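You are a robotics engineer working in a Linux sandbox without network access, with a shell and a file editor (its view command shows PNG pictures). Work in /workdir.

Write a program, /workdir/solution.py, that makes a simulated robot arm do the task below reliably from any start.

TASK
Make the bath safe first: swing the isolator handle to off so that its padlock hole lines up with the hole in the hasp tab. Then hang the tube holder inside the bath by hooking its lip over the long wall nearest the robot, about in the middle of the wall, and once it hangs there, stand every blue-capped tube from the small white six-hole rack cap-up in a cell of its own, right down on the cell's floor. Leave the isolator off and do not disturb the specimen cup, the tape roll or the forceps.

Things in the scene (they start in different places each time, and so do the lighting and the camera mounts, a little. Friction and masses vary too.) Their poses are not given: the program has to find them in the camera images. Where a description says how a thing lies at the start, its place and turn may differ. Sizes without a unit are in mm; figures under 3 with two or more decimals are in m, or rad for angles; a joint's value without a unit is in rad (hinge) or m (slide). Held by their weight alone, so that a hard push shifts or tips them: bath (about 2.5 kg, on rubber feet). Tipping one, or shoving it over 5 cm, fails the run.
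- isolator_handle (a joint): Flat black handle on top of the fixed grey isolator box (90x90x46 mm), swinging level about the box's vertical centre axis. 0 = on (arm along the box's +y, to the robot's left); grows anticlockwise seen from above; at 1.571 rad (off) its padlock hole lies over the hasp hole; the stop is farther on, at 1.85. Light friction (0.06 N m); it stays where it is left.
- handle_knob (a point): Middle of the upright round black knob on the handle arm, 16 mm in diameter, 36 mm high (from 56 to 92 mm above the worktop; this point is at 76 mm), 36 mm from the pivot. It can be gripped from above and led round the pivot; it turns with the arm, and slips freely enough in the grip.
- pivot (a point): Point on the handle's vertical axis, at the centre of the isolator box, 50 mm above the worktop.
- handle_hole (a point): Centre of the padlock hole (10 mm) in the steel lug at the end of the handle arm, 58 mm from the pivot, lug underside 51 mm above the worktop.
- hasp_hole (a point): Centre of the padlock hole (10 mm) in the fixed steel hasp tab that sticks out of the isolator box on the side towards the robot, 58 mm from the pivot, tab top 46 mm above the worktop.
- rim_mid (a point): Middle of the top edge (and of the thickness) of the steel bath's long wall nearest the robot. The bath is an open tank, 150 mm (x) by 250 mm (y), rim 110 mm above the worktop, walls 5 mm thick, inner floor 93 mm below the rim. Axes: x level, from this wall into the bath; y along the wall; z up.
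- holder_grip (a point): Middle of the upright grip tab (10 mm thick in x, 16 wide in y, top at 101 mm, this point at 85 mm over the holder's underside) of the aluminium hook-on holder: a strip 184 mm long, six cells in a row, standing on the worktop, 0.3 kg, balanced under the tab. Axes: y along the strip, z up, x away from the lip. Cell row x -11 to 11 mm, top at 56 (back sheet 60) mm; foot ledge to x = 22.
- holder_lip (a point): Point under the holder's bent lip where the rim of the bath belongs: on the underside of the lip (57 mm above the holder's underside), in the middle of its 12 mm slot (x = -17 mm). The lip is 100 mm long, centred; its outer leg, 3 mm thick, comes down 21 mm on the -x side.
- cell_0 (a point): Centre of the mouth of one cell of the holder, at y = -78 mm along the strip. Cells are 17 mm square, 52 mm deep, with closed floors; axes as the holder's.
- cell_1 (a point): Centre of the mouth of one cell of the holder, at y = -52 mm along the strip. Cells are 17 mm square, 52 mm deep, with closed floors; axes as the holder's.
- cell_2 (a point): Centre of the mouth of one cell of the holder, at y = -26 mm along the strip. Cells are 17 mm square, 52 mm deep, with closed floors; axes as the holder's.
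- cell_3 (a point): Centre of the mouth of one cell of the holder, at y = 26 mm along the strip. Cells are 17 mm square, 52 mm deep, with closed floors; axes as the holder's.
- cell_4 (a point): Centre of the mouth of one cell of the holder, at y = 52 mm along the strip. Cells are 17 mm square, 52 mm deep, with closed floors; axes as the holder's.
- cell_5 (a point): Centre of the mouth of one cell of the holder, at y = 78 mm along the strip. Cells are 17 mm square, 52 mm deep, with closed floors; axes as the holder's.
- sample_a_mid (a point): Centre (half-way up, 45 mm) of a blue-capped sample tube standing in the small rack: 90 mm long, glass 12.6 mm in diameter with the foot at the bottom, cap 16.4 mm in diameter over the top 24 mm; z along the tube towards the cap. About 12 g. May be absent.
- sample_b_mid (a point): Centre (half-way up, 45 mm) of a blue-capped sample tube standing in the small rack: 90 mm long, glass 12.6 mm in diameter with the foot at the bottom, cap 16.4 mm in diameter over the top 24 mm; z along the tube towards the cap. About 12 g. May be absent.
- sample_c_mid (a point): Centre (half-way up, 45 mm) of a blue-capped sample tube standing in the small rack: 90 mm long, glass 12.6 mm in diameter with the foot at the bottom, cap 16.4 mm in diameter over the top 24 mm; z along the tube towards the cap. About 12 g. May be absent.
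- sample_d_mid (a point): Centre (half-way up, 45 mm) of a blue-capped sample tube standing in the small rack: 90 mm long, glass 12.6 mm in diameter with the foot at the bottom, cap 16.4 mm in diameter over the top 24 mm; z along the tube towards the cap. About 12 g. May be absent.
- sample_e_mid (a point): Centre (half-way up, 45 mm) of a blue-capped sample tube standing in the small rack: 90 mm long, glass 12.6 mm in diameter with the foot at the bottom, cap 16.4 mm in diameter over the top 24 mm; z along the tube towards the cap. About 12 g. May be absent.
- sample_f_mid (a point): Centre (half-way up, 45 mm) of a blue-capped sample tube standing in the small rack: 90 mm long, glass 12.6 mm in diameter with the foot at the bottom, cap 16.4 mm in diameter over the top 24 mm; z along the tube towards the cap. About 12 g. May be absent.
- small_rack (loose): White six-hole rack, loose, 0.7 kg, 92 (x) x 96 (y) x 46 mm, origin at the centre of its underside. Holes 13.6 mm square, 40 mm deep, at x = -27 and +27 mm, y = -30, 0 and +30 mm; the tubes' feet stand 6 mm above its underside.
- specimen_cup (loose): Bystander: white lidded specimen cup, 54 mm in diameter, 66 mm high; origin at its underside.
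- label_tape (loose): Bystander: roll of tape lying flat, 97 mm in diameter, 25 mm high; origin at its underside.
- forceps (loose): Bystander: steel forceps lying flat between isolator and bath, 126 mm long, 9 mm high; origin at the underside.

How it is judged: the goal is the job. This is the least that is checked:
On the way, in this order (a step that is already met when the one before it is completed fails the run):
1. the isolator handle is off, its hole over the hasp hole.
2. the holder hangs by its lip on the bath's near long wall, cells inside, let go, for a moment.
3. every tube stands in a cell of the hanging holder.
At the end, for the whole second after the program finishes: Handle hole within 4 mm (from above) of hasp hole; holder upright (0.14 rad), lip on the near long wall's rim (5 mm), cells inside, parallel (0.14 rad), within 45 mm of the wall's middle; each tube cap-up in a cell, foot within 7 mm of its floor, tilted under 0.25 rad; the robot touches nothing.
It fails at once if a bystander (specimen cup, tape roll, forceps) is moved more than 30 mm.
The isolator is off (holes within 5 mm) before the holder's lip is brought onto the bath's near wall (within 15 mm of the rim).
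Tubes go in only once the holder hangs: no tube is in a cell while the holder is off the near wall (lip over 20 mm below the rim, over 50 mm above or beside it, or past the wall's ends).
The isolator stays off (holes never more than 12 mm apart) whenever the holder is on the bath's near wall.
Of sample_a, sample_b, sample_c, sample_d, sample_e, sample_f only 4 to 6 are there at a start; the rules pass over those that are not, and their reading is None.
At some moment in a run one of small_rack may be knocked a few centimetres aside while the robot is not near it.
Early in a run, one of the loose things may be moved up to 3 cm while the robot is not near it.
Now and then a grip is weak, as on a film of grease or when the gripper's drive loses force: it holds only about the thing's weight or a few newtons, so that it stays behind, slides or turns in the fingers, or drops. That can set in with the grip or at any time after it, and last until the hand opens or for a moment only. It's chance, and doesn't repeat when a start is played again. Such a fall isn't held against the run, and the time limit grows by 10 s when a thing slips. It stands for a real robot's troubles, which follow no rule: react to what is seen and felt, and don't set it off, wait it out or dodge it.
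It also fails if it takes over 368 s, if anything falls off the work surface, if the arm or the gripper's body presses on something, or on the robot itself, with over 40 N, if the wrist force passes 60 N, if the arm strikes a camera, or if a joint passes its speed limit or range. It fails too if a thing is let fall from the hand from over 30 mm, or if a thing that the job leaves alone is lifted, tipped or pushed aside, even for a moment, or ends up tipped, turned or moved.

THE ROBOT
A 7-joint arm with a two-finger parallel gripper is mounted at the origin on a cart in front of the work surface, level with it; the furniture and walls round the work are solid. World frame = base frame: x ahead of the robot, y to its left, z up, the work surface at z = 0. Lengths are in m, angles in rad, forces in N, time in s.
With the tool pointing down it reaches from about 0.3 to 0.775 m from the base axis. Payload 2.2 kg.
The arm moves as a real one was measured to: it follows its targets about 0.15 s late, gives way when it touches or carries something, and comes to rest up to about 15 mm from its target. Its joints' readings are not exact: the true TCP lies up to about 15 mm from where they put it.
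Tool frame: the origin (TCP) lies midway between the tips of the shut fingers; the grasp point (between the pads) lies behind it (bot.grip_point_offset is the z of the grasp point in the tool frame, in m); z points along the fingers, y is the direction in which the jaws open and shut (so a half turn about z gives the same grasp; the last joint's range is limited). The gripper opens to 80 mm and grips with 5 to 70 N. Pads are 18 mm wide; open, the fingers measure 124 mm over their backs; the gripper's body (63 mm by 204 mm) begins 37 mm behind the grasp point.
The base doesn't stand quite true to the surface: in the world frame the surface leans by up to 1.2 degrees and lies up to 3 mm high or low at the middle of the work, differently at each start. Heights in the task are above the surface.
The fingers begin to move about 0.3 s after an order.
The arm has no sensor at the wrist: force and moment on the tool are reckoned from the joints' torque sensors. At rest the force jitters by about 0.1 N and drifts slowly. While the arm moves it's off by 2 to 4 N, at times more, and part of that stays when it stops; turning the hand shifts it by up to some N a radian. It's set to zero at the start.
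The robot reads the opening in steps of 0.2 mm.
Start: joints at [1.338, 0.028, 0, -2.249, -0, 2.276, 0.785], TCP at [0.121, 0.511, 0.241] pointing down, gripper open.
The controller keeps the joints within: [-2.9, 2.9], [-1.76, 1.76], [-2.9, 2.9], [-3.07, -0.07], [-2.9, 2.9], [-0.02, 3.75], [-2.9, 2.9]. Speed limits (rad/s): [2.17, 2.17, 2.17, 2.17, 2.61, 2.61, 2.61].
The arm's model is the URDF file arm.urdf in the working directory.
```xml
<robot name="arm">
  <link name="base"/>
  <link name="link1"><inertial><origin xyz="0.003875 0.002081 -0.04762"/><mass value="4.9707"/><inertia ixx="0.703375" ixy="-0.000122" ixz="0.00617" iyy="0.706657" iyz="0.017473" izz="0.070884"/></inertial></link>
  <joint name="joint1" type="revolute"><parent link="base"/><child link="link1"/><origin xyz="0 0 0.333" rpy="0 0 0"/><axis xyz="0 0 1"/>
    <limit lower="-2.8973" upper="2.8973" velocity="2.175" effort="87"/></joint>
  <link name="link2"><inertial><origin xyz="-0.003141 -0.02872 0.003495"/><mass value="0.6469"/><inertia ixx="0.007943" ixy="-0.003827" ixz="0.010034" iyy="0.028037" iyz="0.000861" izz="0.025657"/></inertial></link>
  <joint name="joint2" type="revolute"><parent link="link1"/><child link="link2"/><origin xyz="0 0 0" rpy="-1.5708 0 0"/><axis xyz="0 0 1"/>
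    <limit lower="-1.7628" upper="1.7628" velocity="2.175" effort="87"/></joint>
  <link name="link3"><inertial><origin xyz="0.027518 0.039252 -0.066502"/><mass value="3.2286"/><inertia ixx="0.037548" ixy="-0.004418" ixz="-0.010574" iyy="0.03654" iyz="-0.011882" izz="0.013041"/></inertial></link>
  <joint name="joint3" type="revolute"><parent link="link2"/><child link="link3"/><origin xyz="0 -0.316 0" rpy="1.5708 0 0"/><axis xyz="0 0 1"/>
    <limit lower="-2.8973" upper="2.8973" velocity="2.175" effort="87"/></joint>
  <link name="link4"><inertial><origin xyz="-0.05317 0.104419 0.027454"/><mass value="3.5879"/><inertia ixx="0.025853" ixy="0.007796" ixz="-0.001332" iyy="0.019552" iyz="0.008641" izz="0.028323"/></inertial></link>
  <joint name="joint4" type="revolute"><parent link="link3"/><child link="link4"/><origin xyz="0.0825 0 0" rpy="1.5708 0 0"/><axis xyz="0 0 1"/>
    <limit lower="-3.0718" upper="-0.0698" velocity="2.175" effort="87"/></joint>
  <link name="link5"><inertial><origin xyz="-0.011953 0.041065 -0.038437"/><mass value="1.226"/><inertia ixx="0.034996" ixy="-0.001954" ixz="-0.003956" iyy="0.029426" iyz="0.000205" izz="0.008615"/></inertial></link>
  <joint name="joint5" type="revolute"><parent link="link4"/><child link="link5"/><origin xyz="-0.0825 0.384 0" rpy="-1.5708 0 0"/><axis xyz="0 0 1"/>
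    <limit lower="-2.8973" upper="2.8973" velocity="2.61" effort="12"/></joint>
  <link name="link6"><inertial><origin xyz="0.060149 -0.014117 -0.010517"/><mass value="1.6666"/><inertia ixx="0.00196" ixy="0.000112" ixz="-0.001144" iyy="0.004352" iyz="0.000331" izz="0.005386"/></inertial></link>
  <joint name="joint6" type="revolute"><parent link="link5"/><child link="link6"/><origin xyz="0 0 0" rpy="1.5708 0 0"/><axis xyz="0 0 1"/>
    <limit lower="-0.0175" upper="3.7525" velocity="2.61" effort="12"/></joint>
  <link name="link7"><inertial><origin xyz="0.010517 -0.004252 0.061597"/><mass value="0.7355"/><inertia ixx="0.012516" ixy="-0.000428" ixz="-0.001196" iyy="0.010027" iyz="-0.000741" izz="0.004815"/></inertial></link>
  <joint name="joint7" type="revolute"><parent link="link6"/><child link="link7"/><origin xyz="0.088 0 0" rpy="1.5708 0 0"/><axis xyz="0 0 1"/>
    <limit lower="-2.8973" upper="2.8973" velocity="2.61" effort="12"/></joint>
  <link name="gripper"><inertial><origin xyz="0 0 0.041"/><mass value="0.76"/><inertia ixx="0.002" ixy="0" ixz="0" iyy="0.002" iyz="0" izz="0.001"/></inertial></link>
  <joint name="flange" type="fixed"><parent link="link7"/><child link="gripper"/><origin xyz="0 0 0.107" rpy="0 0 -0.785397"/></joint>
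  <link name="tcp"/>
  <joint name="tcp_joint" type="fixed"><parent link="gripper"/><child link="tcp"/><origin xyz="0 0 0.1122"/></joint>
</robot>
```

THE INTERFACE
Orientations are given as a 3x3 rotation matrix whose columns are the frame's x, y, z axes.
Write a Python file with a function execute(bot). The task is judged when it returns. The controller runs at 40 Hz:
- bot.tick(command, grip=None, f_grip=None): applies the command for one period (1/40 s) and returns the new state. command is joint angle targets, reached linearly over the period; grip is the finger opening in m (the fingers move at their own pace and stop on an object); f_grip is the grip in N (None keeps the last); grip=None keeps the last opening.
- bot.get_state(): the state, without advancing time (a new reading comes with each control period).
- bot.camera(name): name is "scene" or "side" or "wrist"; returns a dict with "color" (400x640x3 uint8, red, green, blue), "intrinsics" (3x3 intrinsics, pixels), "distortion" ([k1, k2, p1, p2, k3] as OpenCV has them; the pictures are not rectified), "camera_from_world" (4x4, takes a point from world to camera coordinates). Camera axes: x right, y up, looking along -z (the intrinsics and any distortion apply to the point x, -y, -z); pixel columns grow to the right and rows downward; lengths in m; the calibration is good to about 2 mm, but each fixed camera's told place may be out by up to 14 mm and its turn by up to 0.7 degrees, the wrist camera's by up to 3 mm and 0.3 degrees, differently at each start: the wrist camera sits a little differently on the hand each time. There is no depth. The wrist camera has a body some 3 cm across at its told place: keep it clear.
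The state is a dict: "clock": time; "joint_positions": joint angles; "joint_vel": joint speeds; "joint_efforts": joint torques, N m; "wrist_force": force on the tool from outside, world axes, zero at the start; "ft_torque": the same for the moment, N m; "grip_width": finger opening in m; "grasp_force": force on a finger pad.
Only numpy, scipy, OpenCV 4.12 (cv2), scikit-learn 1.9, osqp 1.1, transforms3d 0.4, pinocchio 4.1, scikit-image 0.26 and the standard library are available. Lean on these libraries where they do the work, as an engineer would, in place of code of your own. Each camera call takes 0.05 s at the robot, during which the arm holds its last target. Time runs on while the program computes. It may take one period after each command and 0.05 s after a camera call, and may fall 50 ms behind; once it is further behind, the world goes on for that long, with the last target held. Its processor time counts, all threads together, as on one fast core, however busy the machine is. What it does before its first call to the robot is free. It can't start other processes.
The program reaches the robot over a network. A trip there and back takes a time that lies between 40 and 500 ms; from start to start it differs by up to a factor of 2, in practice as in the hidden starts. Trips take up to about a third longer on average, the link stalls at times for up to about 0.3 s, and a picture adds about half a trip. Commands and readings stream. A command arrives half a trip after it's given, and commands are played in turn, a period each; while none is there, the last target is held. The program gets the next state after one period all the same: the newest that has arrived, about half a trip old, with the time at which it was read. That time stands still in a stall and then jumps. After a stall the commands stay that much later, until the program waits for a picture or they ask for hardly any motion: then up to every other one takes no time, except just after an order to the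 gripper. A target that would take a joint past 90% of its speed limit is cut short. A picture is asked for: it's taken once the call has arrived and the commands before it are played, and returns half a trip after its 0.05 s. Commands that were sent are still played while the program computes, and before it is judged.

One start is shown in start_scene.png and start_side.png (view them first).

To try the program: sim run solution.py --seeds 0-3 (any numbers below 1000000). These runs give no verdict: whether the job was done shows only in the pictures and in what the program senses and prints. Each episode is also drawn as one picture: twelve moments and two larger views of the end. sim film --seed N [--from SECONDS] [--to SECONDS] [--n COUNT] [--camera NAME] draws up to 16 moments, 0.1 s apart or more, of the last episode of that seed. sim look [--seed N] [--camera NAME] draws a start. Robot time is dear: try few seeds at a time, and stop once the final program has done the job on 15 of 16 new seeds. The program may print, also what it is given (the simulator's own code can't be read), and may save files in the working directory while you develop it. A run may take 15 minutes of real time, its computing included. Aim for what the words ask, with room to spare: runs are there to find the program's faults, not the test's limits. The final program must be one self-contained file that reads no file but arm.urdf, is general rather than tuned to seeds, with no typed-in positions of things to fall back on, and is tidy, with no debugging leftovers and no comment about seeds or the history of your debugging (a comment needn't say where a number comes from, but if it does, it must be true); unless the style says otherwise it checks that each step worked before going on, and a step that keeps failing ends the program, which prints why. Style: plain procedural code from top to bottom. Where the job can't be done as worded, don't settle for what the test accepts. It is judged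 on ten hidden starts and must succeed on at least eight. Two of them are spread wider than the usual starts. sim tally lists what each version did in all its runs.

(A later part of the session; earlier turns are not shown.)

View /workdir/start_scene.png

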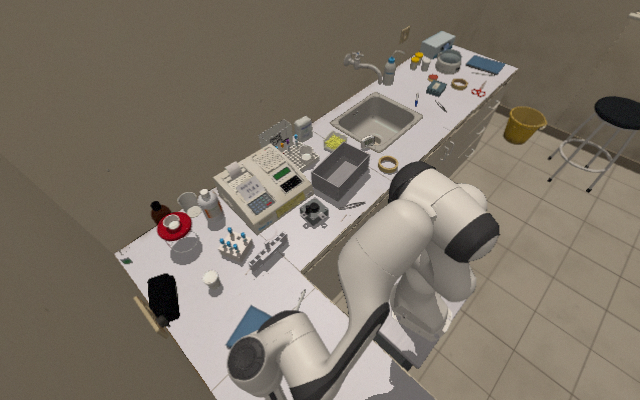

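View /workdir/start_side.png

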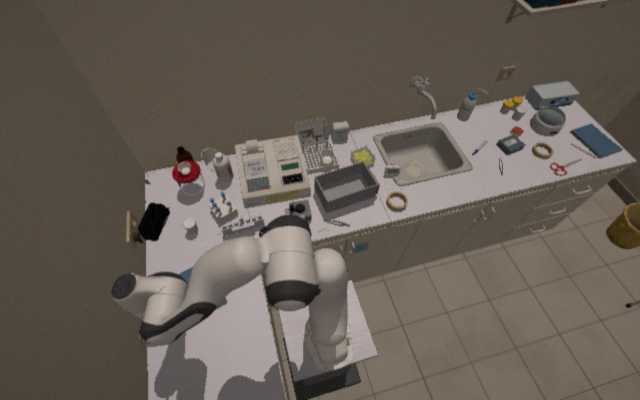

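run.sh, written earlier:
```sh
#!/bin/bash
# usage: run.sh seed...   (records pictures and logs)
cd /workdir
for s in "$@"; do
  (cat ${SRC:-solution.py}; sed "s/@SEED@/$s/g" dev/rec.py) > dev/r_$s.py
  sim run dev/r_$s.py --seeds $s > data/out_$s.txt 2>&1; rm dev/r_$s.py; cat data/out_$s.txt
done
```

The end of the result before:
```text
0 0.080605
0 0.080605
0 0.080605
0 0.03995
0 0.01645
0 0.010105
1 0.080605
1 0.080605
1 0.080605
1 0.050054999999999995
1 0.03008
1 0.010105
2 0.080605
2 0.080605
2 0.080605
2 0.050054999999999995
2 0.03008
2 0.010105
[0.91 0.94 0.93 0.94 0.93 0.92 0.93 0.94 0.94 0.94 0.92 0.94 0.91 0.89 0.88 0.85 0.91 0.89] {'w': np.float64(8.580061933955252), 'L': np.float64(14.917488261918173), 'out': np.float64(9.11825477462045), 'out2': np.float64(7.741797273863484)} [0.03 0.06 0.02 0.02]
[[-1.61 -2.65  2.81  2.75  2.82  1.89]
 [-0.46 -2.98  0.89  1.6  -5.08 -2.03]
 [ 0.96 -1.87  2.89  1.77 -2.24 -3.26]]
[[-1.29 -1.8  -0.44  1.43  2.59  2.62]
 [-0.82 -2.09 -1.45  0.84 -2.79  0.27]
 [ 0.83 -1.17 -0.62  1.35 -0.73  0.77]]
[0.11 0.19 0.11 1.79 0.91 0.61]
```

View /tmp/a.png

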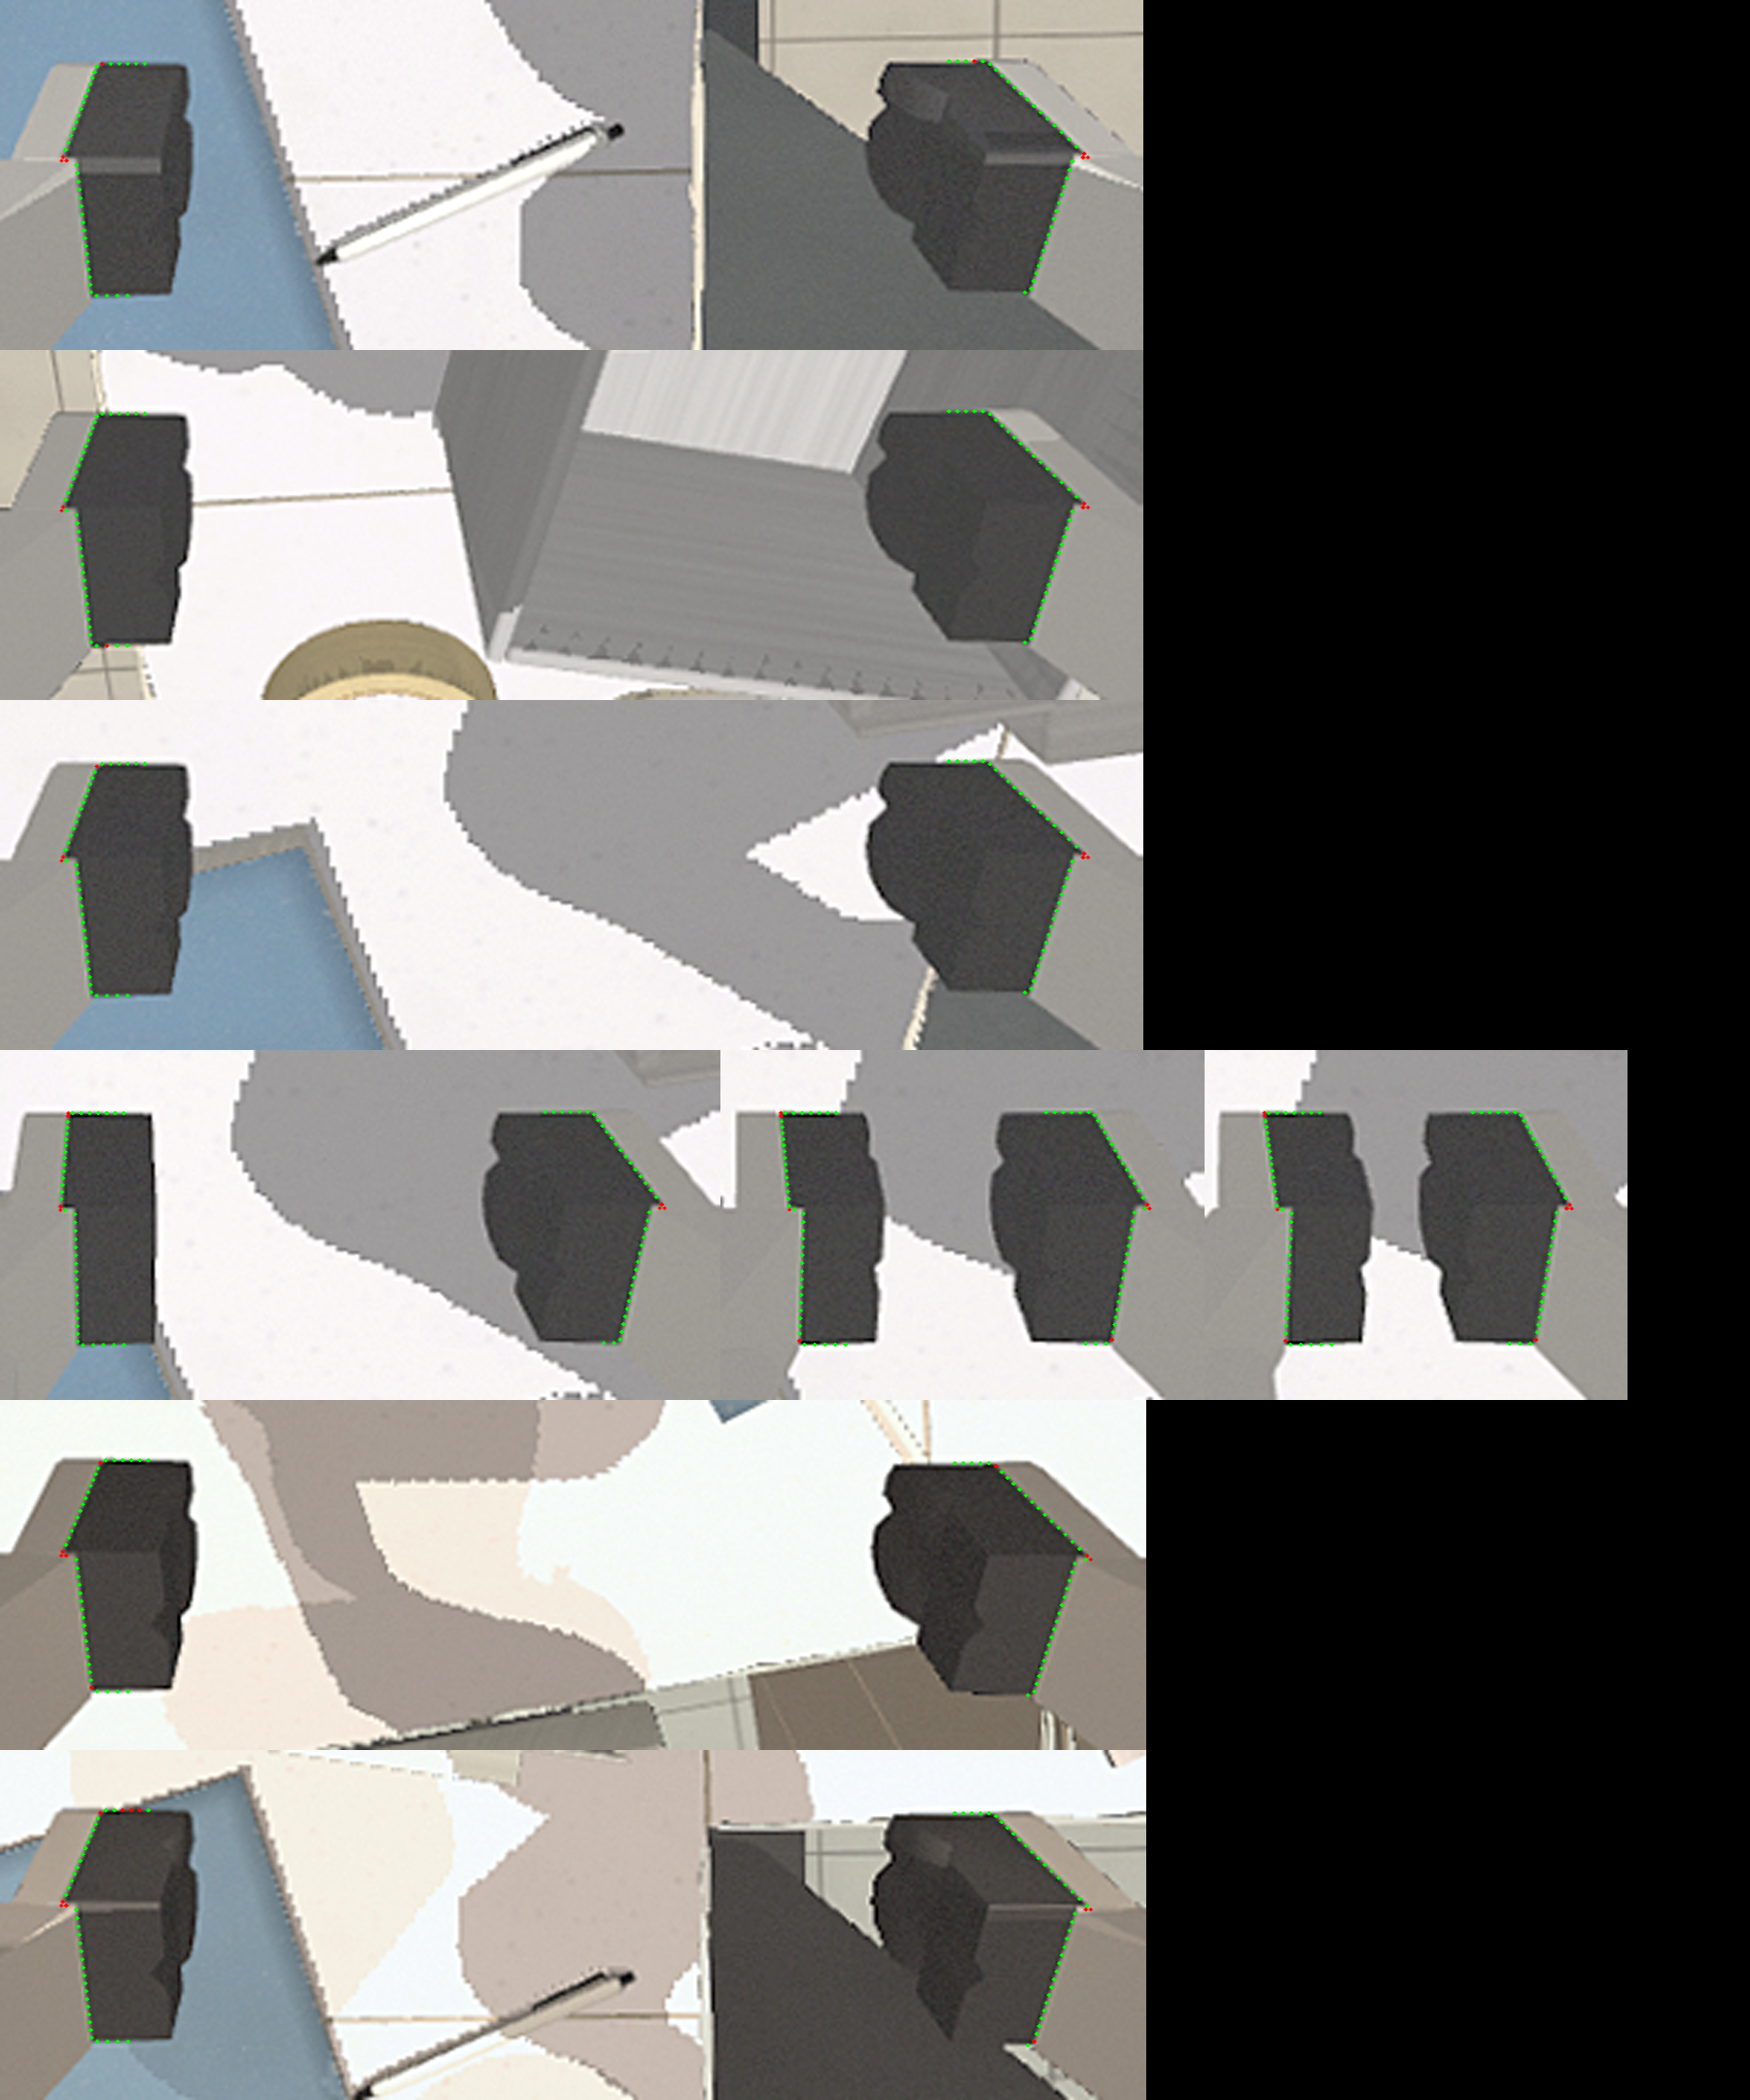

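```bash
cd /workdir; mkdir -p data/w; for s in $(seq 30 53); do f=$(sim look --seed $s --camera wrist | awk '{print $2}'); mv $f data/w/$s.png; done; cat > /tmp/t.py <<'E'
import sys; sys.path.insert(0,'dev')
from ov import *
S.FINGER[:]=[]
obs,seeds=pickle.load(open('/tmp/obs.pkl','rb'));mount=seeds[0]['mount']
p=pickle.load(open('data/p2_8.pkl','rb'))[1][0];p.update(q=p['s']['joint_positions'],opening=.0806,belief=np.zeros(22),mount=mount,places={},hung=None)
g=40.3
Sh=[box(x0,8.6,*sorted((s*(g+2.5),s*(g+o))),-14.9,z1,step=1.01,**BLACK) for s in(-1,1) for x0,o,z1 in((8.59,9.1,0),(-8.6,7.75,-14.89))]
cov=[box(-10,10,*sorted((s*(g-1),s*(g+2.6))),-19,1,**BLACK) for s in(-1,1)]
R=[]
for s in range(30,54):
    p['color']=cv2.imread(f'data/w/{s}.png')[...,::-1].copy();v=view_of(p);v.clear=v.valid
    f=fit(v,Sh,v.tool,np.array([3*MM]*3+[.004]*3),[(cov,v.tool)],reach=14)
    R.append(apart(v.tool,f.pose)*1e3);print(s,round(f.score,2),R[-1])
print(np.mean(R,0),np.std(R,0))
E
python3 /tmp/t.py
```

```text
30 0.91 [-2.19  0.48 -1.62  2.05 -0.2   0.26]
31 0.65 [ 1.24  2.31 -3.1  -2.7  -0.83  3.76]
32 0.93 [-0.03  0.02 -4.02 -0.37  0.01  3.33]
33 0.75 [ 2.2   0.46 -2.09 -1.03 -0.19  3.26]
34 0.76 [-2.02 -1.04 -3.4  -1.64 -0.42  0.44]
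35 0.91 [-2.19  0.96 -0.86  3.09 -0.2  -1.5 ]
36 0.93 [-0.24  1.45 -1.37  1.    0.08 -0.25]
37 0.9 [-1.34 -0.51 -1.07 -1.11  0.2   1.95]
38 0.75 [-1.59  0.84 -3.8  -0.51 -0.02  3.  ]
39 0.67 [ 0.91  1.62 -2.69  0.77 -0.44  0.02]
40 0.67 [-0.84 -1.65 -0.52  1.99 -1.25 -1.71]
41 0.68 [ 1.62  0.14 -4.94 -1.46 -1.53  1.4 ]
42 0.68 [-0.62 -0.98 -3.08  0.66 -0.49 -0.27]
43 0.76 [ 1.73  0.17 -3.28 -1.94 -0.34  2.74]
44 0.66 [-0.22 -1.71 -4.86 -1.02 -0.91  0.19]
45 0.94 [-1.77  0.03 -2.2  -0.57 -0.7   1.22]
46 0.78 [ 1.51  0.15 -2.81  2.32 -0.25 -1.18]
47 0.91 [ 0.77 -0.32 -0.92 -1.97 -0.77  1.47]
48 0.67 [ 2.01 -1.51 -1.65 -0.8  -0.45  1.5 ]
49 0.67 [ 1.18  1.37 -3.02  1.5  -0.66 -0.29]
50 0.77 [-0.22  1.75 -3.02  0.42  0.33  3.28]
51 0.92 [ 0.13 -0.5  -0.27  1.77 -0.4  -0.41]
52 0.92 [-2.34  0.03 -0.74  0.48 -0.33  0.77]
53 0.92 [ 0.18 -0.07 -1.34  0.67 -0.09  1.69]
[-0.09  0.15 -2.36  0.07 -0.41  1.03] [1.43 1.07 1.31 1.52 0.43 1.58]
```

```bash
cd /workdir; python3 - <<'E'
s=open('solution.py').read()
def rep(a,b):
    global s
    assert s.count(a)==1,a
    s=s.replace(a,b)
rep('''CAP = [disc(0, 0, 8.1, 66, 89.3, 24, shade=2.0, top=0, step=2)]
FINGER = [box(-11, 11, -1.5, 14, -20, 1.5, **BLACK), box(-14, 14, 6, 28, -60, -17, **BLACK)]
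''','''CAP = [disc(0, 0, 7.8, 71.5, 89.5, 24, shade=2.0, top=0, step=2), disc(0, 0, 6.4, 66, 71.5, 24, shade=2.0, top=0, step=2)]
GLASS = [disc(0, 0, 6.2, 6.2, 66, 24, shade=0.7, top=0)]
GLASS += [disc(0, 0, 6.2 * np.sin(a), 6.2 - 6.2 * np.cos(a), 6.3, 24, shade=0.7, top=0) for a in (0.4, 0.8, 1.2)]
TUBE = CAP + GLASS
FINGER = [box(-10, 10, -0.5, 14, -19, 0, **BLACK), box(-14, 14, 7, 28, -60, -17, **BLACK)]
''')
rep('''    fingers = [(FINGER, view.tool @ frame(yaw=turn) @ frame(y=view.opening / 2)) for turn in (0, np.pi)]
    shade, depth = cast([(shape, T), *others, *fingers], eye, np.vstack([points + 4e-5 * across, points - 4e-5 * across]))
''','''    fingers = [(view.finger, view.tool @ frame(yaw=turn) @ frame(y=view.opening / 2)) for turn in (0, np.pi)]
    shade, depth = cast([(shape, T), *others, *fingers], eye, np.vstack([points + 4e-5 * across, points - 4e-5 * across]))
''')
rep('''reach=8, blue=False, about''','''reach=8, channel="clear", about''')
rep('''    image, usable = (view.blue, view.valid) if blue else (view.image, view.clear)
''','''    image, usable = {"clear": (view.image, view.clear), "all": (view.image, view.valid), "blue": (view.blue, view.valid)}[channel]
''')
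rep('''K=wide, q=r.q,
''','''K=wide, q=r.q, finger=FINGER,
''')
a=s.index('def calibrate(r, view');b=s.index('LOOSELY =')
s=s[:a]+'''def update_belief(r, mismatch, noise):
    """Kalman update that shrinks mismatch(belief); a wild measurement is left out."""
    error, H = mismatch(r.belief), approx_fprime(r.belief, mismatch, 1e-6)
    spread = H @ r.doubt @ H.T + noise
    print("DBG kalman", round(error @ np.linalg.solve(spread, error), 1))
    if error @ np.linalg.solve(spread, error) < 30:
        gain = r.doubt @ H.T @ inv(spread)
        r.belief, r.doubt = r.belief - gain @ error, r.doubt - gain @ spread @ gain.T


def noise_of(found):
    return 2 * inv(found.information) + np.diag([0.3 * MM] * 3 + [0.002] * 3) ** 2


def calibrate_mount(r):
    """Learn where the camera sits on the hand from the outer edges of the black finger pads."""
    view = look(r)
    view.finger = [box(-10, 10, -1, 2.6, -21, -1, **BLACK)]
    half = view.opening / 2 / MM
    pads = [box(x, 8.6, *sorted((side * (half + 2.5), side * (half + thick))), -17.3, z, step=1, **BLACK)
            for side in (-1, 1) for x, thick, z in ((8.59, 9.1, -2.4), (-8.6, 7.75, -17.29))]
    found = fit(view, pads, view.tool, np.array([3 * MM] * 3 + [0.006] * 3), reach=14, channel="all")
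    print("DBG pads", found.score, apart(view.tool, found.pose) * 1e3)
    if found.score > 0.5:
        seen = inv(view.camera) @ found.pose
        update_belief(r, lambda belief: apart(np.eye(4), nudged(r.mount, belief[MOUNT]) @ seen), noise_of(found))


def calibrate(r, view, name, found):
    """Learn from a thing seen standing on the worktop. Returns its pose, and updates the view's, accordingly."""
    seen = inv(view.camera) @ found.pose
    plan = *found.pose[:2, 3], yaw_of(found.pose)
    if name in LANDMARKS and name not in r.places:
        r.belief[LANDMARKS[name]] = plan

    def mismatch(belief):
        x, y, yaw = belief[LANDMARKS[name]] if name in LANDMARKS else plan
        return apart(frame(x, y, 0, yaw), camera_pose(r, belief, view.q) @ seen)

    update_belief(r, mismatch, noise_of(found) + np.diag([1.0, 1, 0, 0, 0, 1]) * (name not in LANDMARKS))
    view.tool, view.camera = tool_pose(r.belief, view.q), camera_pose(r, r.belief, view.q)
    return view.camera @ seen


'''+s[b:]
rep('''def wait_until_still(r, reading, within, at_least):
    start, recent = r.state["clock"], []
''','''def wait_until_still(r, reading="joint_positions", within=1.5e-4):
    start, recent = r.state["clock"], []
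''')
rep("start + at_least and","start + r.lag and")
rep('''def grip(r, opening, force=20):
    tick(r, grip=opening, f_grip=force)
    wait_until_still(r, "grip_width", 0.1 * MM, 0.8)
''','''def grip(r, opening, force=None):
    """Move the fingers and wait for them to stop; returns the opening."""
    start, before = r.state["clock"], r.state["grip_width"]
    tick(r, grip=opening, f_grip=force)
    while abs(r.state["grip_width"] - before) < MM < abs(opening - before) and r.state["clock"] < start + 2.0:
        tick(r)
    wait_until_still(r, "grip_width", 0.1 * MM)
''')
s=s.replace('wait_until_still(r, "joint_positions", 1.5e-4, 0.3)','wait_until_still(r)')
rep('''            look(r)
            relax(r)
        grip(r, 34 * MM)''','''            relax(r)
        grip(r, 34 * MM)''')
a=s.index('IN_HAND = ')
s=s[:a]+'''LIP = np.array([-17, 0, 57]) * MM
RIM = frame(-72.5 * MM, 0, 110 * MM)


def find(r, name, viewpoint):
    """Go and look at a thing that stands on the worktop; viewpoint(pose of the thing) is where to put the hand."""
    for lift, radius in ((0.0, 0.06), (0.07, 0.12)):
        travel(r, raised(viewpoint(r.places[name]), lift), 0.19)
        view = look(r)
        if locate(r, view, name, radius=radius):
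            return view
    raise Failed(f"the {name} is no longer to be seen where it was")


def holder_in_hand(r, view, held):
    """The holder's pose in the tool frame, allowing for its having slid or turned; None if it is not there."""
    if abs(view.opening - 10 * MM) > 3 * MM:
        return None
    spread, tab = np.array([1.5 * MM, 3 * MM, 4 * MM, 0.04, 0.02, 0.02]), apply(inv(held), np.zeros(3))
    found = fit(view, HOLDER, view.tool @ held, spread, about=tab)
    if found.score < 0.5:
        guesses = [nudged(view.tool, np.array([0, 0, slide, 0, turn, 0])) @ held
                   for slide in np.arange(0, 30, 6) * MM for turn in np.arange(-0.24, 0.25, 0.08)]
        found = max([found] + [fit(view, HOLDER, T, spread, about=tab) for T in guesses], key=lambda f: f.score)
    print("DBG held", found.score, apart(view.tool @ held, found.pose) * 1e3)
    return inv(view.tool) @ found.pose if found.score > 0.35 else None


def pick_holder(r):
    """Lift the holder by its tab. Returns its pose in the tool frame, or None if it did not come up properly."""
    def over(place, height=0.17):
        return place @ hand((0, 0, height), np.pi / 2)

    tick(r, grip=36 * MM)
    find(r, "holder", over)
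    go(r, over(r.places["holder"], 0.12))
    if not locate(r, look(r), "holder", radius=0.01, turn=0.05):
        return None
    arrive(r, over(r.places["holder"], 0.107))
    gripping = over(r.places["holder"], 0.069)
    if not move(r, gripping, speed=0.06, limit=8):
        return None
    relax(r)
    grip(r, 0, 60)
    expected = inv(tool(r)) @ r.places["holder"]
    r.load = 3.0
    go(r, raised(tool(r), 0.015), speed=0.05)
    held = holder_in_hand(r, look(r), expected)
    if held is None or norm(apart(expected, held)[:3]) > 5 * MM:
        move(r, gripping, speed=0.03, limit=6, free=False)
        let_go(r, 36 * MM, 0.05)
        return None
    return held


def let_go(r, opening, back):
    """Open the fingers and draw the hand back along them."""
    r.load = 0.0
    relax(r)
    grip(r, opening)
    go(r, tool(r) @ frame(z=-back), speed=0.1)


def hook_holder(r, held):
    """Carry the holder to the bath and lower its lip onto the rim. Returns whether it came to rest there."""
    def hooked(inward, up):
        return r.places["bath"] @ RIM @ frame(inward * MM, 0, up * MM) @ frame(*-LIP) @ inv(held)

    travel(r, hooked(10, 75), hooked(10, 75)[2, 3])
    for inward, up in ((3, 32), (0, 26)):
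        view = look(r)
        held = holder_in_hand(r, view, held)
        if held is None:
            return False
        rim = fit(view, BATH, r.places["bath"], ON_WORKTOP / [5, 5, 1, 1, 1, 10], [(HOLDER, view.tool @ held)], reach=3)
        print("DBG bath", rim.score, apart(r.places["bath"], rim.pose) * 1e3)
        arrive(r, hooked(inward, up), 0.06)
    move(r, hooked(0, 12), hooked(-2.5, 4), hooked(-2.5, -2), speed=0.02, limit=7, free=False)
    print("DBG down", apart(hooked(0, 0), tool(r)) * 1e3)
    if tool(r)[2, 3] > hooked(0, 5)[2, 3]:
        raise Failed("lip blocked")
    r.hung = tool(r) @ held
    let_go(r, 36 * MM, 0.06)
    return True


def see_hung(r, view, others=()):
    """Find the holder on the rim, wherever in its slot the wall has come to lie. Returns whether it was seen."""
    rim = r.places["bath"] @ RIM
    along = apply(inv(rim) @ r.hung, LIP)[1]
    guesses = [nudged(rim, np.array([slide * MM, along, 0, 0, (slide + 3.5) / 57, 0])) @ frame(*-LIP)
               for slide in (-3.5, -1.2, 1.2, 3.5)]
    spread, others = np.array([2 * MM, 3 * MM, 1 * MM, 0.005, 0.03, 0.02]), [(BATH, r.places["bath"]), *others]
    found = max((fit(view, HOLDER, T, spread, others, reach=5, about=LIP) for T in [r.hung, *guesses]), key=lambda f: f.score)
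    print("DBG hung", found.score, apart(rim, found.pose @ frame(*LIP)) * 1e3)
    if found.score > 0.4:
        r.hung = found.pose
    return found.score > 0.4


def hang_holder(r):
    find(r, "bath", lambda bath: bath @ RIM @ hand((0.02, 0, 0.13), np.pi / 2))
    for _ in range(4):
        held = pick_holder(r)
        if held is not None:
            if hook_holder(r, held) and see_hung(r, look(r)):
                return
            raise Failed("holder lost")
    raise Failed("the holder cannot be hung")


def has_cap(view, tube):
    spots = [(3 * MM * np.cos(a), 3 * MM * np.sin(a), 89 * MM) for a in np.arange(8) * np.pi / 4]
    return sample(view.caps, project(view, apply(tube, spots))).mean() > 0.7


def tube_in_hand(r, view, held):
    """The tube's pose in the tool frame, allowing for its having slid or turned; None if it is not there."""
    if not 10 * MM < view.opening < 19 * MM:
        return None
    pinch = apply(inv(held), (0, 0, -9 * MM))
    spread = np.array([1.5 * MM, 0.5 * MM, 2 * MM, 0.005, 0.02, 1e-3])
    found = fit(view, TUBE, view.tool @ held, spread, reach=5, channel="all", about=pinch)
    cap = fit(view, CAP, view.tool @ held, spread * [1, 1, 1, 1, 0.1, 1], reach=8, channel="blue", about=pinch)
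    print("DBG tube", found.score, apart(view.tool @ held, found.pose) * 1e3, cap.score, apart(view.tool @ held, cap.pose) * 1e3)
    return held


def over_rack(rack):
    return hand((*rack[:2, 3], 0.19), handy_yaw(yaw_of(rack) + np.pi / 2, rack[:2, 3])) @ frame(x=-0.03)


def tubes_in_rack(r):
    """Poses of the tubes that stand in the rack, the one nearest the camera first."""
    tick(r, grip=32 * MM)
    view = find(r, "rack", over_rack)
    slots = [r.places["rack"] @ frame(x * MM, y * MM, 6 * MM) for x, y in HOLES]
    return sorted((T for T in slots if has_cap(view, T)), key=lambda T: -apply(inv(view.tool), T[:3, 3])[0])


def pick_tube(r, tube, others):
    """Draw a tube out of the rack by its cap. Returns its pose in the tool frame, or None if it did not come."""
    yaw = handy_yaw(yaw_of(tube) + np.pi / 2, r.places["rack"][:2, 3])
    tube = frame(*tube[:3, 3], yaw)
    go(r, tube @ hand((0, 0, 0.105), 0))
    found = fit(look(r), CAP, tube, np.array([2 * MM, 2 * MM, 0.5 * MM, 1e-3, 1e-3, 1e-3]),
                [(CAP, T) for T in others], channel="blue")
    print("DBG cap", found.score, apart(tube, found.pose) * 1e3)
    if found.score < 0.4:
        return None
    arrive(r, found.pose @ hand((0, 0, 0.097), 0))
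    if not move(r, found.pose @ hand((0, 0, 0.072), 0), speed=0.05, limit=6):
        return None
    relax(r)
    grip(r, 0, 25)
    held = inv(tool(r)) @ found.pose
    held[1, 3] = 0.0
    go(r, raised(tool(r), 0.05), speed=0.06)
    return tube_in_hand(r, look(r), held)


def in_cell(r, cell, height=0.0):
    """Pose of a tube whose foot is `height` above the floor of a cell."""
    return r.hung @ frame(0, CELLS[cell] * MM, 4 * MM + height, np.pi / 2)


def insert_tube(r, held, cell):
    """Stand the held tube in a cell. Returns whether it is seen there afterwards."""
    travel(r, in_cell(r, cell, 0.066) @ inv(held), 0.245)
    for _ in range(3):
        view = look(r)
        held = tube_in_hand(r, view, held)
        if held is None:
            return False
        if not see_hung(r, view, [(TUBE, view.tool @ held)]):
            raise Failed("the holder is no longer to be seen on the bath's wall")
        arrive(r, in_cell(r, cell, 0.056) @ inv(held))
        move(r, in_cell(r, cell, 2 * MM) @ inv(held), speed=0.04, limit=4.5, free=False)
        print("DBG inserted", apart(in_cell(r, cell), tool(r) @ held) * 1e3, r.state["clock"])
        if apply(inv(in_cell(r, cell)), (tool(r) @ held)[:3, 3])[2] < 12 * MM:
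            let_go(r, 30 * MM, 0.05)
            view = look(r)
            return see_hung(r, view) and has_cap(view, in_cell(r, cell))
        go(r, in_cell(r, cell, 0.066) @ inv(held), speed=0.06)
    raise Failed("a tube will not go into its cell")


def load_tubes(r):
    filled = 0
    for _ in range(12):
        tubes = tubes_in_rack(r)
        print("DBG tubes", len(tubes), filled)
        if not tubes:
            return
        held = pick_tube(r, tubes[0], tubes[1:])
        if held is not None:
            filled += insert_tube(r, held, filled)


def execute(bot):
    np.set_printoptions(precision=2, suppress=True, linewidth=170)  # DBG
    asked = bot.get_state()["clock"]
    told = inv(bot.camera("wrist")["camera_from_world"]) @ np.diag([1.0, -1, -1, 1])
    state = bot.get_state()
    q = np.array(state["joint_positions"])
    r = SimpleNamespace(bot=bot, state=state, q=q, target=q.copy(), lag=state["clock"] - asked + 0.1, drag=DRAG.copy(),
                        load=0.0, mount=inv(fk(q)) @ told, belief=np.zeros(len(DOUBT)), doubt=np.diag(DOUBT ** 2), places={})
    print("DBG mount", r.mount[:3, 3] * 1e3, r.lag)
    try:
        calibrate_mount(r)
        survey(r)
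        switch_off(r)
        hang_holder(r)
        load_tubes(r)
        print("DBG belief", r.belief[:16] * 1e3, np.sqrt(np.diag(r.doubt))[:16] * 1e3)
    except Failed as why:
        print("Stopped:", why)
'''
open('solution.py','w').write(s)
s=open('dev/rec.py').read()
s=s.replace("if x is s][0]","if x is s]+['?'];nm0=nm;nm=lambda s:nm0(s)[0]");open('dev/rec.py','w').write(s)
s=open('dev/ov.py').read()
s=s.replace("v.valid if blue else v.clear","v.valid if blue in('blue','all') else v.clear").replace("v.blue if blue else","v.blue if blue=='blue' else").replace("f['k'].get('blue')","f['k'].get('channel')").replace("f=fs[-1];","f=max(fs,key=lambda f:f['score']) if sys.argv[3] in('HOLDER','HANDLE') else fs[-1];");open('dev/ov.py','w').write(s)
E
time (for s in 1 11 23; do dev/run.sh $s > /dev/null & done; wait); for s in 1 11 23; do grep -v survey data/out_$s.txt; done
```

```text
seed 1: ran (111.4 s, 3.88 s of it while the program computed)
  peaks (forces smoothed over 0.04 s; joint_speed as a share of its limit): {'wrist_N': 5.47, 'joint_speed': 0.47}
  printed:
    DBG mount [ 72.56 -21.71 -91.78] 0.275
    DBG pads 0.66557974 [-1.28 -1.7  -0.96  2.14 -0.44 -0.46]
    DBG kalman 1.5
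    DBG kalman 0.7
    DBG kalman 5.6
    DBG kalman 0.4
    DBG kalman 0.6
    DBG locate isolator 0.827587 [ -2.95   1.56   0.14  -4.58   4.4  -13.99]
    DBG kalman 2.6
    DBG handle 0.85021234 0.19174279352233037 13.5333
    DBG arc end [-0.29  0.2   0.43 -0.88 -4.72 -4.22]
    DBG locate isolator 0.76275164 [-0.02 -0.11 -0.2  -0.41  1.74  0.49]
    DBG kalman 0.5
    DBG handle 0.773971 1.5766450368252976 25.8417
    DBG locate bath 0.90164304 [4.89 3.49 0.02 1.08 0.14 4.02]
    DBG kalman 0.8
    DBG locate holder 0.801442 [-4.52  6.18  1.26  2.89  1.79  8.44]
    DBG kalman 1.7
    DBG locate holder 0.86449647 [-0.12  0.33  0.64  4.81  4.79  0.89]
    DBG kalman 3.4
    DBG held 0.8612463 [-0.34  0.42 -0.03  9.97 -0.41  0.78]
    DBG held 0.7700412 [-0.01 -0.15 -0.3  -4.51  0.28 -0.05]
    DBG bath 0.94224536 [-1.42 -0.37  0.35  1.35 -3.71 -1.25]
    DBG held 0.7939406 [ 0.05 -0.05  0.09 -1.17 -0.78  0.23]
    DBG bath 0.9119774 [-0.77 -0.23 -0.43  0.69 -2.17 -2.08]
    DBG down [-0.14 -2.5  -1.02  0.23  0.25  0.28]
    DBG hung 0.8944649 [  1.62   0.03   0.43   1.38 119.15  -0.09]
    DBG locate rack 0.64929 [-17.85 -18.46  -0.13  -3.99   3.55 174.06]
    DBG kalman 0.4
    DBG tubes 2 0
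    DBG cap 0.4770424 [ 0.01 -0.7  -0.07  0.02  0.02  0.  ]
    DBG tube 0.58914244 [-0.04  0.23 -0.1   1.47  4.27 -0.  ] 0.65773785 [-0.66 -0.05 -0.36  0.17  0.08 -0.  ]
    DBG tube 0.4323317 [ 0.24  0.09  0.04 -0.59 -6.17 -0.  ] 0.6600779 [-0.52 -0.06 -0.27  0.21  0.07 -0.  ]
    DBG hung 0.88418895 [  1.09   0.39   1.09   0.92 126.6    1.69]
    DBG inserted [-0.01  0.19  2.34  1.06 -0.69  0.47] 78.075
    DBG hung 0.90340936 [  1.06   0.33   1.08   0.87 126.43   2.3 ]
    DBG locate rack 0.6336293 [-0.   -0.01 -0.16 -3.94  0.2  -1.09]
    DBG kalman 0.1
    DBG tubes 1 1
    DBG cap 0.4037219 [-0.82 -1.16 -0.01  0.03 -0.    0.  ]
    DBG tube 0.5797202 [-0.08  0.38 -0.09  1.62  1.67 -0.  ] 0.7937605 [-1.2  -0.02 -0.62  0.26  0.12 -0.  ]
    DBG tube 0.5243668 [ 0.03  0.33 -0.08  1.84  0.26 -0.  ] 0.82866883 [-0.97 -0.09 -0.47  0.83  0.14 -0.  ]
    DBG hung 0.90862054 [  1.35   0.4    0.92   2.47 124.13   0.19]
    DBG inserted [-0.05  0.27  2.35  1.25 -0.43  0.39] 102.4333
    DBG hung 0.85853076 [  1.28   0.3    1.15   3.85 126.4    1.56]
    DBG locate rack 0.6225375 [ 0.04 -0.23 -0.08 -5.04 -0.77 -0.71]
    DBG kalman 0.2
    DBG tubes 0 2
    DBG belief [ -0.     8.51   7.14  -6.26  17.37   0.81   7.69   1.64  -1.34   0.37   1.99   0.02   1.04  -5.95   0.4  -16.08] [0.1  3.85 2.7  3.72 1.96 2.5  7.77 0.39 0.35 0.31 1.32 1.69 1.99 1.13 0.82 2.77]
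seed 1 drawn, picture: /workdir/pics/film_7_1.png
1 run
seed 11: ran (191.5 s, 5.11 s of it while the program computed)
  peaks (forces smoothed over 0.04 s; joint_speed as a share of its limit): {'wrist_N': 5.52, 'joint_speed': 0.49}
  printed:
    DBG mount [ 72.56 -21.72 -91.78] 0.2917
    DBG pads 0.9378531 [-2.56  1.02  0.21 -0.57 -1.24  3.21]
    DBG kalman 2.4
    DBG kalman 0.3
    DBG kalman 4.1
    DBG kalman 1.9
    DBG kalman 0.5
    DBG locate isolator 0.8526171 [ -3.45   3.87  -0.68  -6.52  -0.07 -16.21]
    DBG kalman 1.9
    DBG handle 0.8675331 0.3322070020164822 13.8583
    DBG arc end [-0.37 -0.53  0.22 -0.67 -5.03 -2.3 ]
    DBG locate isolator 0.8101464 [ 0.26 -0.33 -0.46 -4.11 -3.68  0.66]
    DBG kalman 1.8
    DBG handle 0.69379574 1.5688679506463163 26.1083
    DBG locate bath 0.96148646 [ 4.62  2.3   0.26 -0.27 -0.67 -6.07]
    DBG kalman 1.0
    DBG locate holder 0.74217397 [-1.65  3.85  0.3  -1.78 -0.7   8.84]
    DBG kalman 0.4
    DBG locate holder 0.69248754 [ 0.21 -0.34  0.06 -2.94 -3.41  1.03]
    DBG kalman 1.6
    DBG held 0.72816324 [-0.34  1.06 -0.03 17.27 -0.22  3.  ]
    DBG held 0.83699214 [ -0.11  -0.69   0.12 -11.41  -0.43  -2.28]
    DBG bath 0.9610475 [ 0.97  0.76  0.18  1.49 -3.98  0.32]
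    DBG held 0.7699073 [ 0.09  0.03 -0.12  0.61  0.66  1.56]
    DBG bath 0.95851564 [ 1.1   0.67  0.07  2.17 -5.98  0.34]
    DBG down [-0.17 -2.18 -0.67 -0.89 -0.2   0.06]
    DBG hung 0.8254282 [  4.26   0.28   0.1    1.48 125.16   2.15]
    DBG locate rack 0.8234999 [-33.09 -14.4    0.71  -3.73  -1.16   6.74]
    DBG kalman 0.9
    DBG tubes 5 0
    DBG cap 0.72369593 [ 0.24 -0.45 -0.19 -0.    0.03 -0.  ]
    DBG tube 0.5198204 [ 0.2  -0.29  0.14 -1.54  1.1  -0.  ] 0.6383232 [-0.1  -0.11  0.14  0.48  0.08 -0.  ]
    DBG tube 0.40920067 [ 0.31  0.2   0.14  2.07  3.07 -0.  ] 0.7813187 [-0.55 -0.17 -0.33  0.65  0.12 -0.  ]
    DBG hung 0.929593 [  3.69   0.01   0.26   0.98 121.98  -1.02]
    DBG inserted [-0.27  0.08  2.46  0.59 -0.    0.26] 76.4
    DBG hung 0.91730505 [  3.7   -0.19  -0.26   0.22 121.87  -1.58]
    DBG locate rack 0.67256933 [ 0.08  0.25  0.34 -3.97 -2.56  0.85]
    DBG kalman 0.9
    DBG tubes 4 1
    DBG cap 0.6097524 [ 0.32 -0.47 -0.07  0.01  0.03 -0.  ]
    DBG tube 0.5481799 [ 0.16 -0.44 -0.53 -2.2   0.83  0.  ] 0.71844995 [-0.07 -0.22 -0.2   0.52  0.08 -0.  ]
    DBG tube 0.4574621 [ 0.45  0.21  0.1   0.82 -1.15 -0.  ] 0.89162195 [-0.25 -0.12 -0.43  0.37  0.08 -0.  ]
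    DBG hung 0.8591489 [  3.94   0.     0.17   0.34 122.53  -0.03]
    DBG inserted [-0.28  0.06  2.52  0.43  0.16  0.42] 102.9083
    DBG hung 0.89875716 [  3.92   0.03   0.02  -1.59 122.69  -1.2 ]
    DBG locate rack 0.6932181 [ 0.1  -0.1   0.33 -7.4  -3.03 -0.15]
    DBG kalman 1.3
    DBG tubes 3 2
    DBG cap 0.6135754 [ 0.12 -0.35 -0.03  0.01  0.01 -0.  ]
    DBG tube 0.29809657 [-0.07 -0.17 -0.64 -0.99  5.17 -0.  ] 0.8233564 [-0.25 -0.25 -0.71  0.55  0.12 -0.  ]
    DBG tube 0.33486742 [ 0.33 -0.07 -0.5  -0.65 -1.53 -0.  ] 0.7225623 [-0.06 -0.07 -0.6   0.41  0.08 -0.  ]
    DBG hung 0.8158445 [  4.19   0.02   0.15   2.16 120.93   1.44]
    DBG inserted [-0.15  0.04  2.49  0.56  0.26  0.54] 129.95
    DBG hung 0.8465895 [  4.22  -0.09   0.09   2.88 120.57   1.8 ]
    DBG locate rack 0.716217 [ 0.08 -0.15  0.38 -8.89 -3.8  -1.7 ]
    DBG kalman 1.6
    DBG tubes 2 3
    DBG cap 0.6090325 [-0.13 -0.43 -0.13  0.01  0.02  0.  ]
    DBG tube 0.52065545 [-0.14  0.09 -0.25  0.9   5.13  0.  ] 0.6625603 [-0.32 -0.2  -0.33  0.39  0.09 -0.  ]
    DBG tube 0.5184827 [-0.07 -0.01 -0.24 -0.45 -0.34 -0.  ] 0.7282609 [-0.54 -0.05 -0.54  0.17  0.08 -0.  ]
    DBG hung 0.86165303 [  4.35   0.04   0.3    7.1  122.93  -1.35]
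    DBG inserted [-0.16 -0.02  2.51  0.45  0.32  0.6 ] 155.4917
    DBG hung 0.8970684 [  4.46   0.02   0.32   7.97 125.72   0.57]
    DBG locate rack 0.72170436 [ 0.19 -0.37  0.3  -8.01 -4.81  2.1 ]
    DBG kalman 1.3
    DBG tubes 1 4
    DBG cap 0.5498181 [-0.22 -0.25 -0.05  0.    0.    0.  ]
    DBG tube 0.571185 [0.24 0.33 0.82 2.61 2.39 0.  ] 0.773447 [-0.32 -0.23 -0.72  0.46  0.12 -0.  ]
    DBG tube 0.5063645 [-0.2   0.09 -0.79 -0.39  3.22 -0.  ] 0.6191691 [-0.09  0.05 -0.59  0.35  0.06 -0.  ]
    DBG hung 0.8423073 [  4.51   0.07   0.02   4.56 132.68  -2.4 ]
    DBG inserted [-0.17 -0.08  2.55  0.23  0.25  0.36] 181.525
    DBG hung 0.7698789 [  4.68  -0.11  -0.08   2.1  128.77   0.75]
    DBG locate rack 0.7357471 [ 0.21 -0.25 -0.02 -9.18 -5.34 -1.39]
    DBG kalman 1.3
    DBG tubes 0 5
    DBG belief [-0.   12.51  4.03 -4.67 16.24  0.12  9.08 -0.66 -1.82 -1.26  2.41 -3.46 -1.43  9.88  6.17  6.1 ] [0.1  3.32 3.77 3.67 2.12 2.3  7.36 0.39 0.35 0.32 1.33 1.78 2.03 0.93 0.8  3.05]
seed 11 drawn, picture: /workdir/pics/film_8_11.png
1 run
seed 23: ran (212.49 s, 5.33 s of it while the program computed)
  peaks (forces smoothed over 0.04 s; joint_speed as a share of its limit): {'wrist_N': 5.25, 'joint_speed': 0.46}
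  printed:
    DBG mount [ 72.56 -21.71 -91.78] 0.30000000000000004
    DBG pads 0.91568565 [-0.61  0.52 -3.   -1.1  -0.74  2.71]
    DBG kalman 2.8
    DBG kalman 0.8
    DBG kalman 3.2
    DBG kalman 2.1
    DBG kalman 1.2
    DBG locate isolator 0.8524164 [ -2.34   0.85   0.44 -12.62   1.13 -15.81]
    DBG kalman 4.0
    DBG handle 0.8185283 0.25226550387526897 14.0417
    DBG arc end [ 0.12 -0.45  0.08 -0.55 -3.89 -3.04]
    DBG locate isolator 0.76979613 [-0.03 -0.22 -0.08 -6.37  1.23 -0.06]
    DBG kalman 2.2
    DBG handle 0.69999075 1.5722059407625295 28.825
    DBG locate bath 0.81531435 [ 7.58  2.47  0.36 -0.49 -2.39 -2.63]
    DBG kalman 1.6
    DBG locate holder 0.7363069 [-2.2   7.84  0.73  4.04  9.28  9.33]
    DBG kalman 4.3
    DBG locate holder 0.6788787 [-0.26  0.04  0.42  0.    4.63 -0.61]
    DBG kalman 4.2
    DBG held 0.77013314 [-0.46  0.17 -0.37  3.07 -1.49 -3.16]
    DBG held 0.79361045 [ 0.38  0.19 -0.12  2.48 -3.25  2.45]
    DBG bath 0.7093478 [-0.78 -0.   -0.94 -1.04 -2.5  -4.7 ]
    DBG held 0.79925716 [-0.04 -0.22  0.35 -4.68 -0.59 -0.75]
    DBG bath 0.71028334 [-0.73  0.07 -0.74  1.13 -2.37 -3.23]
    DBG down [-0.04 -2.34 -0.69 -0.47  0.42  0.44]
    DBG hung 0.85279167 [  1.41  -0.07   0.44  -0.85 119.94  -4.12]
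    DBG locate rack 0.6082014 [-38.81 -29.19   0.49  -5.94  -4.2    5.68]
    DBG kalman 0.9
    DBG tubes 6 0
    DBG cap 0.6636848 [-0.21 -0.35 -0.03 -0.01  0.   -0.  ]
    DBG tube 0.6034524 [ 0.6   0.23  0.41  1.76  2.26 -0.  ] 0.68531144 [-0.19 -0.29 -0.41  0.4   0.12 -0.  ]
    DBG tube 0.51213115 [ 0.46 -0.04 -0.43 -0.45  1.88 -0.  ] 0.7906253 [-0.28 -0.4  -0.63  0.49  0.14 -0.  ]
    DBG hung 0.8635651 [  0.55  -0.29   1.     0.13 125.92  -2.58]
    DBG inserted [-0.01  0.13  2.29  0.86 -0.5   0.57] 77.825
    DBG hung 0.8408097 [  0.52  -0.16   1.26   1.47 129.2   -2.24]
    DBG locate rack 0.72367436 [-0.06  0.32  0.16 -2.38 -3.72  2.07]
    DBG kalman 0.4
    DBG tubes 5 1
    DBG cap 0.5877345 [ 0.05 -0.48 -0.08  0.    0.01 -0.  ]
    DBG tube 0.51456344 [ 0.39  0.04 -0.01  0.22 -2.76 -0.  ] 0.77791065 [-0.1  -0.09 -0.29  0.38  0.06 -0.  ]
    DBG tube 0.5841192 [ 0.51 -0.05 -0.43 -0.14 -2.11 -0.  ] 0.8522813 [-0.28 -0.17 -0.58  0.49  0.1  -0.  ]
    DBG hung 0.81811523 [ 0.74 -0.23  0.13  1.48 79.92 -2.56]
    DBG inserted [ 0.19  0.69  2.52  2.04 -0.7   0.39] 104.5083
    DBG hung 0.81909895 [  1.08  -0.15   0.23  -1.71 129.96  -5.61]
    DBG locate rack 0.74641216 [ 0.13 -0.18 -0.07 -4.78 -4.02 -0.29]
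    DBG kalman 0.3
    DBG tubes 4 2
    DBG cap 0.5873296 [ 0.01 -0.39 -0.11  0.01  0.01  0.  ]
    DBG tube 0.56985253 [ 0.48  0.15 -0.11  1.61  0.44 -0.  ] 0.8194182 [-0.33 -0.14 -0.45  0.94  0.13 -0.  ]
    DBG tube 0.592229 [ 0.79  0.12 -0.07  0.41 -3.88 -0.  ] 0.82127154 [-0.28 -0.14 -0.54  0.81  0.12 -0.  ]
    DBG hung 0.8280965 [  1.16  -0.05   0.51  -0.78 126.1   -6.  ]
    DBG inserted [-0.03  0.1   2.33  1.1  -0.46  0.6 ] 129.3167
    DBG hung 0.8383916 [  1.1   -0.04   0.57   0.5  126.45  -6.71]
    DBG locate rack 0.7715901 [ 0.28 -0.2   0.07 -5.67 -6.66 -0.21]
    DBG kalman 0.5
    DBG tubes 3 3
    DBG cap 0.65517825 [-0.63 -0.5  -0.04  0.01 -0.   -0.  ]
    DBG tube 0.4660261 [ 0.48 -0.18 -0.34  0.47 -2.97 -0.  ] 0.7208418 [-0.35 -0.26 -0.59  0.56  0.13 -0.  ]
    DBG tube 0.43274227 [ 0.67  0.16 -0.07  1.61 -0.52 -0.  ] 0.6850397 [-0.08 -0.21 -0.46  0.57  0.11 -0.  ]
    DBG hung 0.84442264 [ 1.64  0.32  0.61  1.31 96.42 -5.74]
    DBG inserted [ 0.08  0.63  2.5   1.75 -0.38  0.4 ] 154.6917
    DBG hung 0.6387813 [  1.82   0.3    0.75   4.23 123.05  -3.86]
    DBG locate rack 0.7616965 [ 0.34 -0.11  0.33 -5.63 -7.63  1.08]
    DBG kalman 1.1
    DBG tubes 2 4
    DBG cap 0.6279394 [ 0.11  0.14 -0.13 -0.02  0.02 -0.  ]
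    DBG tube 0.5772312 [-0.55  0.02 -0.35 -0.    4.46 -0.  ] 0.85285276 [-0.85 -0.14 -0.58  0.57  0.14 -0.  ]
    DBG tube 0.5827854 [-0.19 -0.07 -0.27 -0.89  1.74 -0.  ] 0.78557956 [-0.87 -0.2  -0.64  0.49  0.14 -0.  ]
    DBG hung 0.706595 [  1.62   0.59   0.53   0.3   97.87 -10.71]
    DBG inserted [ 0.03  0.58  2.61  1.44 -0.17  0.27] 179.575
    DBG hung 0.56883514 [  2.15   0.34   0.4   -0.3  122.79  -3.89]
    DBG locate rack 0.7725738 [ 0.34 -0.35 -0.05 -7.55 -8.9   0.52]
    DBG kalman 1.5
    DBG tubes 1 5
    DBG cap 0.55089134 [ 0.84  0.21 -0.11 -0.02  0.02 -0.  ]
    DBG tube 0.5206698 [-0.57 -0.14 -0.46 -1.14  4.08 -0.  ] 0.7618605 [-0.95 -0.15 -0.7   0.27  0.12 -0.  ]
    DBG tube 0.5383623 [-0.19 -0.13 -0.19 -1.32  2.04 -0.  ] 0.6642245 [-0.5  -0.02 -0.41  0.47  0.08 -0.  ]
    DBG hung 0.5934582 [  1.93   0.95   0.85   0.57 126.95 -10.93]
    DBG inserted [-0.02 -0.03  2.31  0.8  -0.17  0.38] 203.6583
    DBG hung 0.6371134 [  2.31   0.61   0.29   0.26 120.58  -4.86]
    DBG locate rack 0.7644708 [ 0.15 -0.17  0.03 -7.85 -4.62  0.21]
    DBG kalman 1.4
    DBG tubes 0 6
    DBG belief [-0.   12.32  2.92 -1.47 13.25  1.09  9.76 -0.31 -1.11  2.35  3.49 -1.64 -1.23  2.58 10.37  5.17] [0.1  3.78 2.96 3.58 2.08 2.43 8.08 0.39 0.36 0.32 1.48 1.8  1.97 1.08 0.74 3.09]
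seed 23 drawn, picture: /workdir/pics/film_6_23.png
1 run

real	5m25.137s
user	0m0.163s
sys	0m0.061s
```

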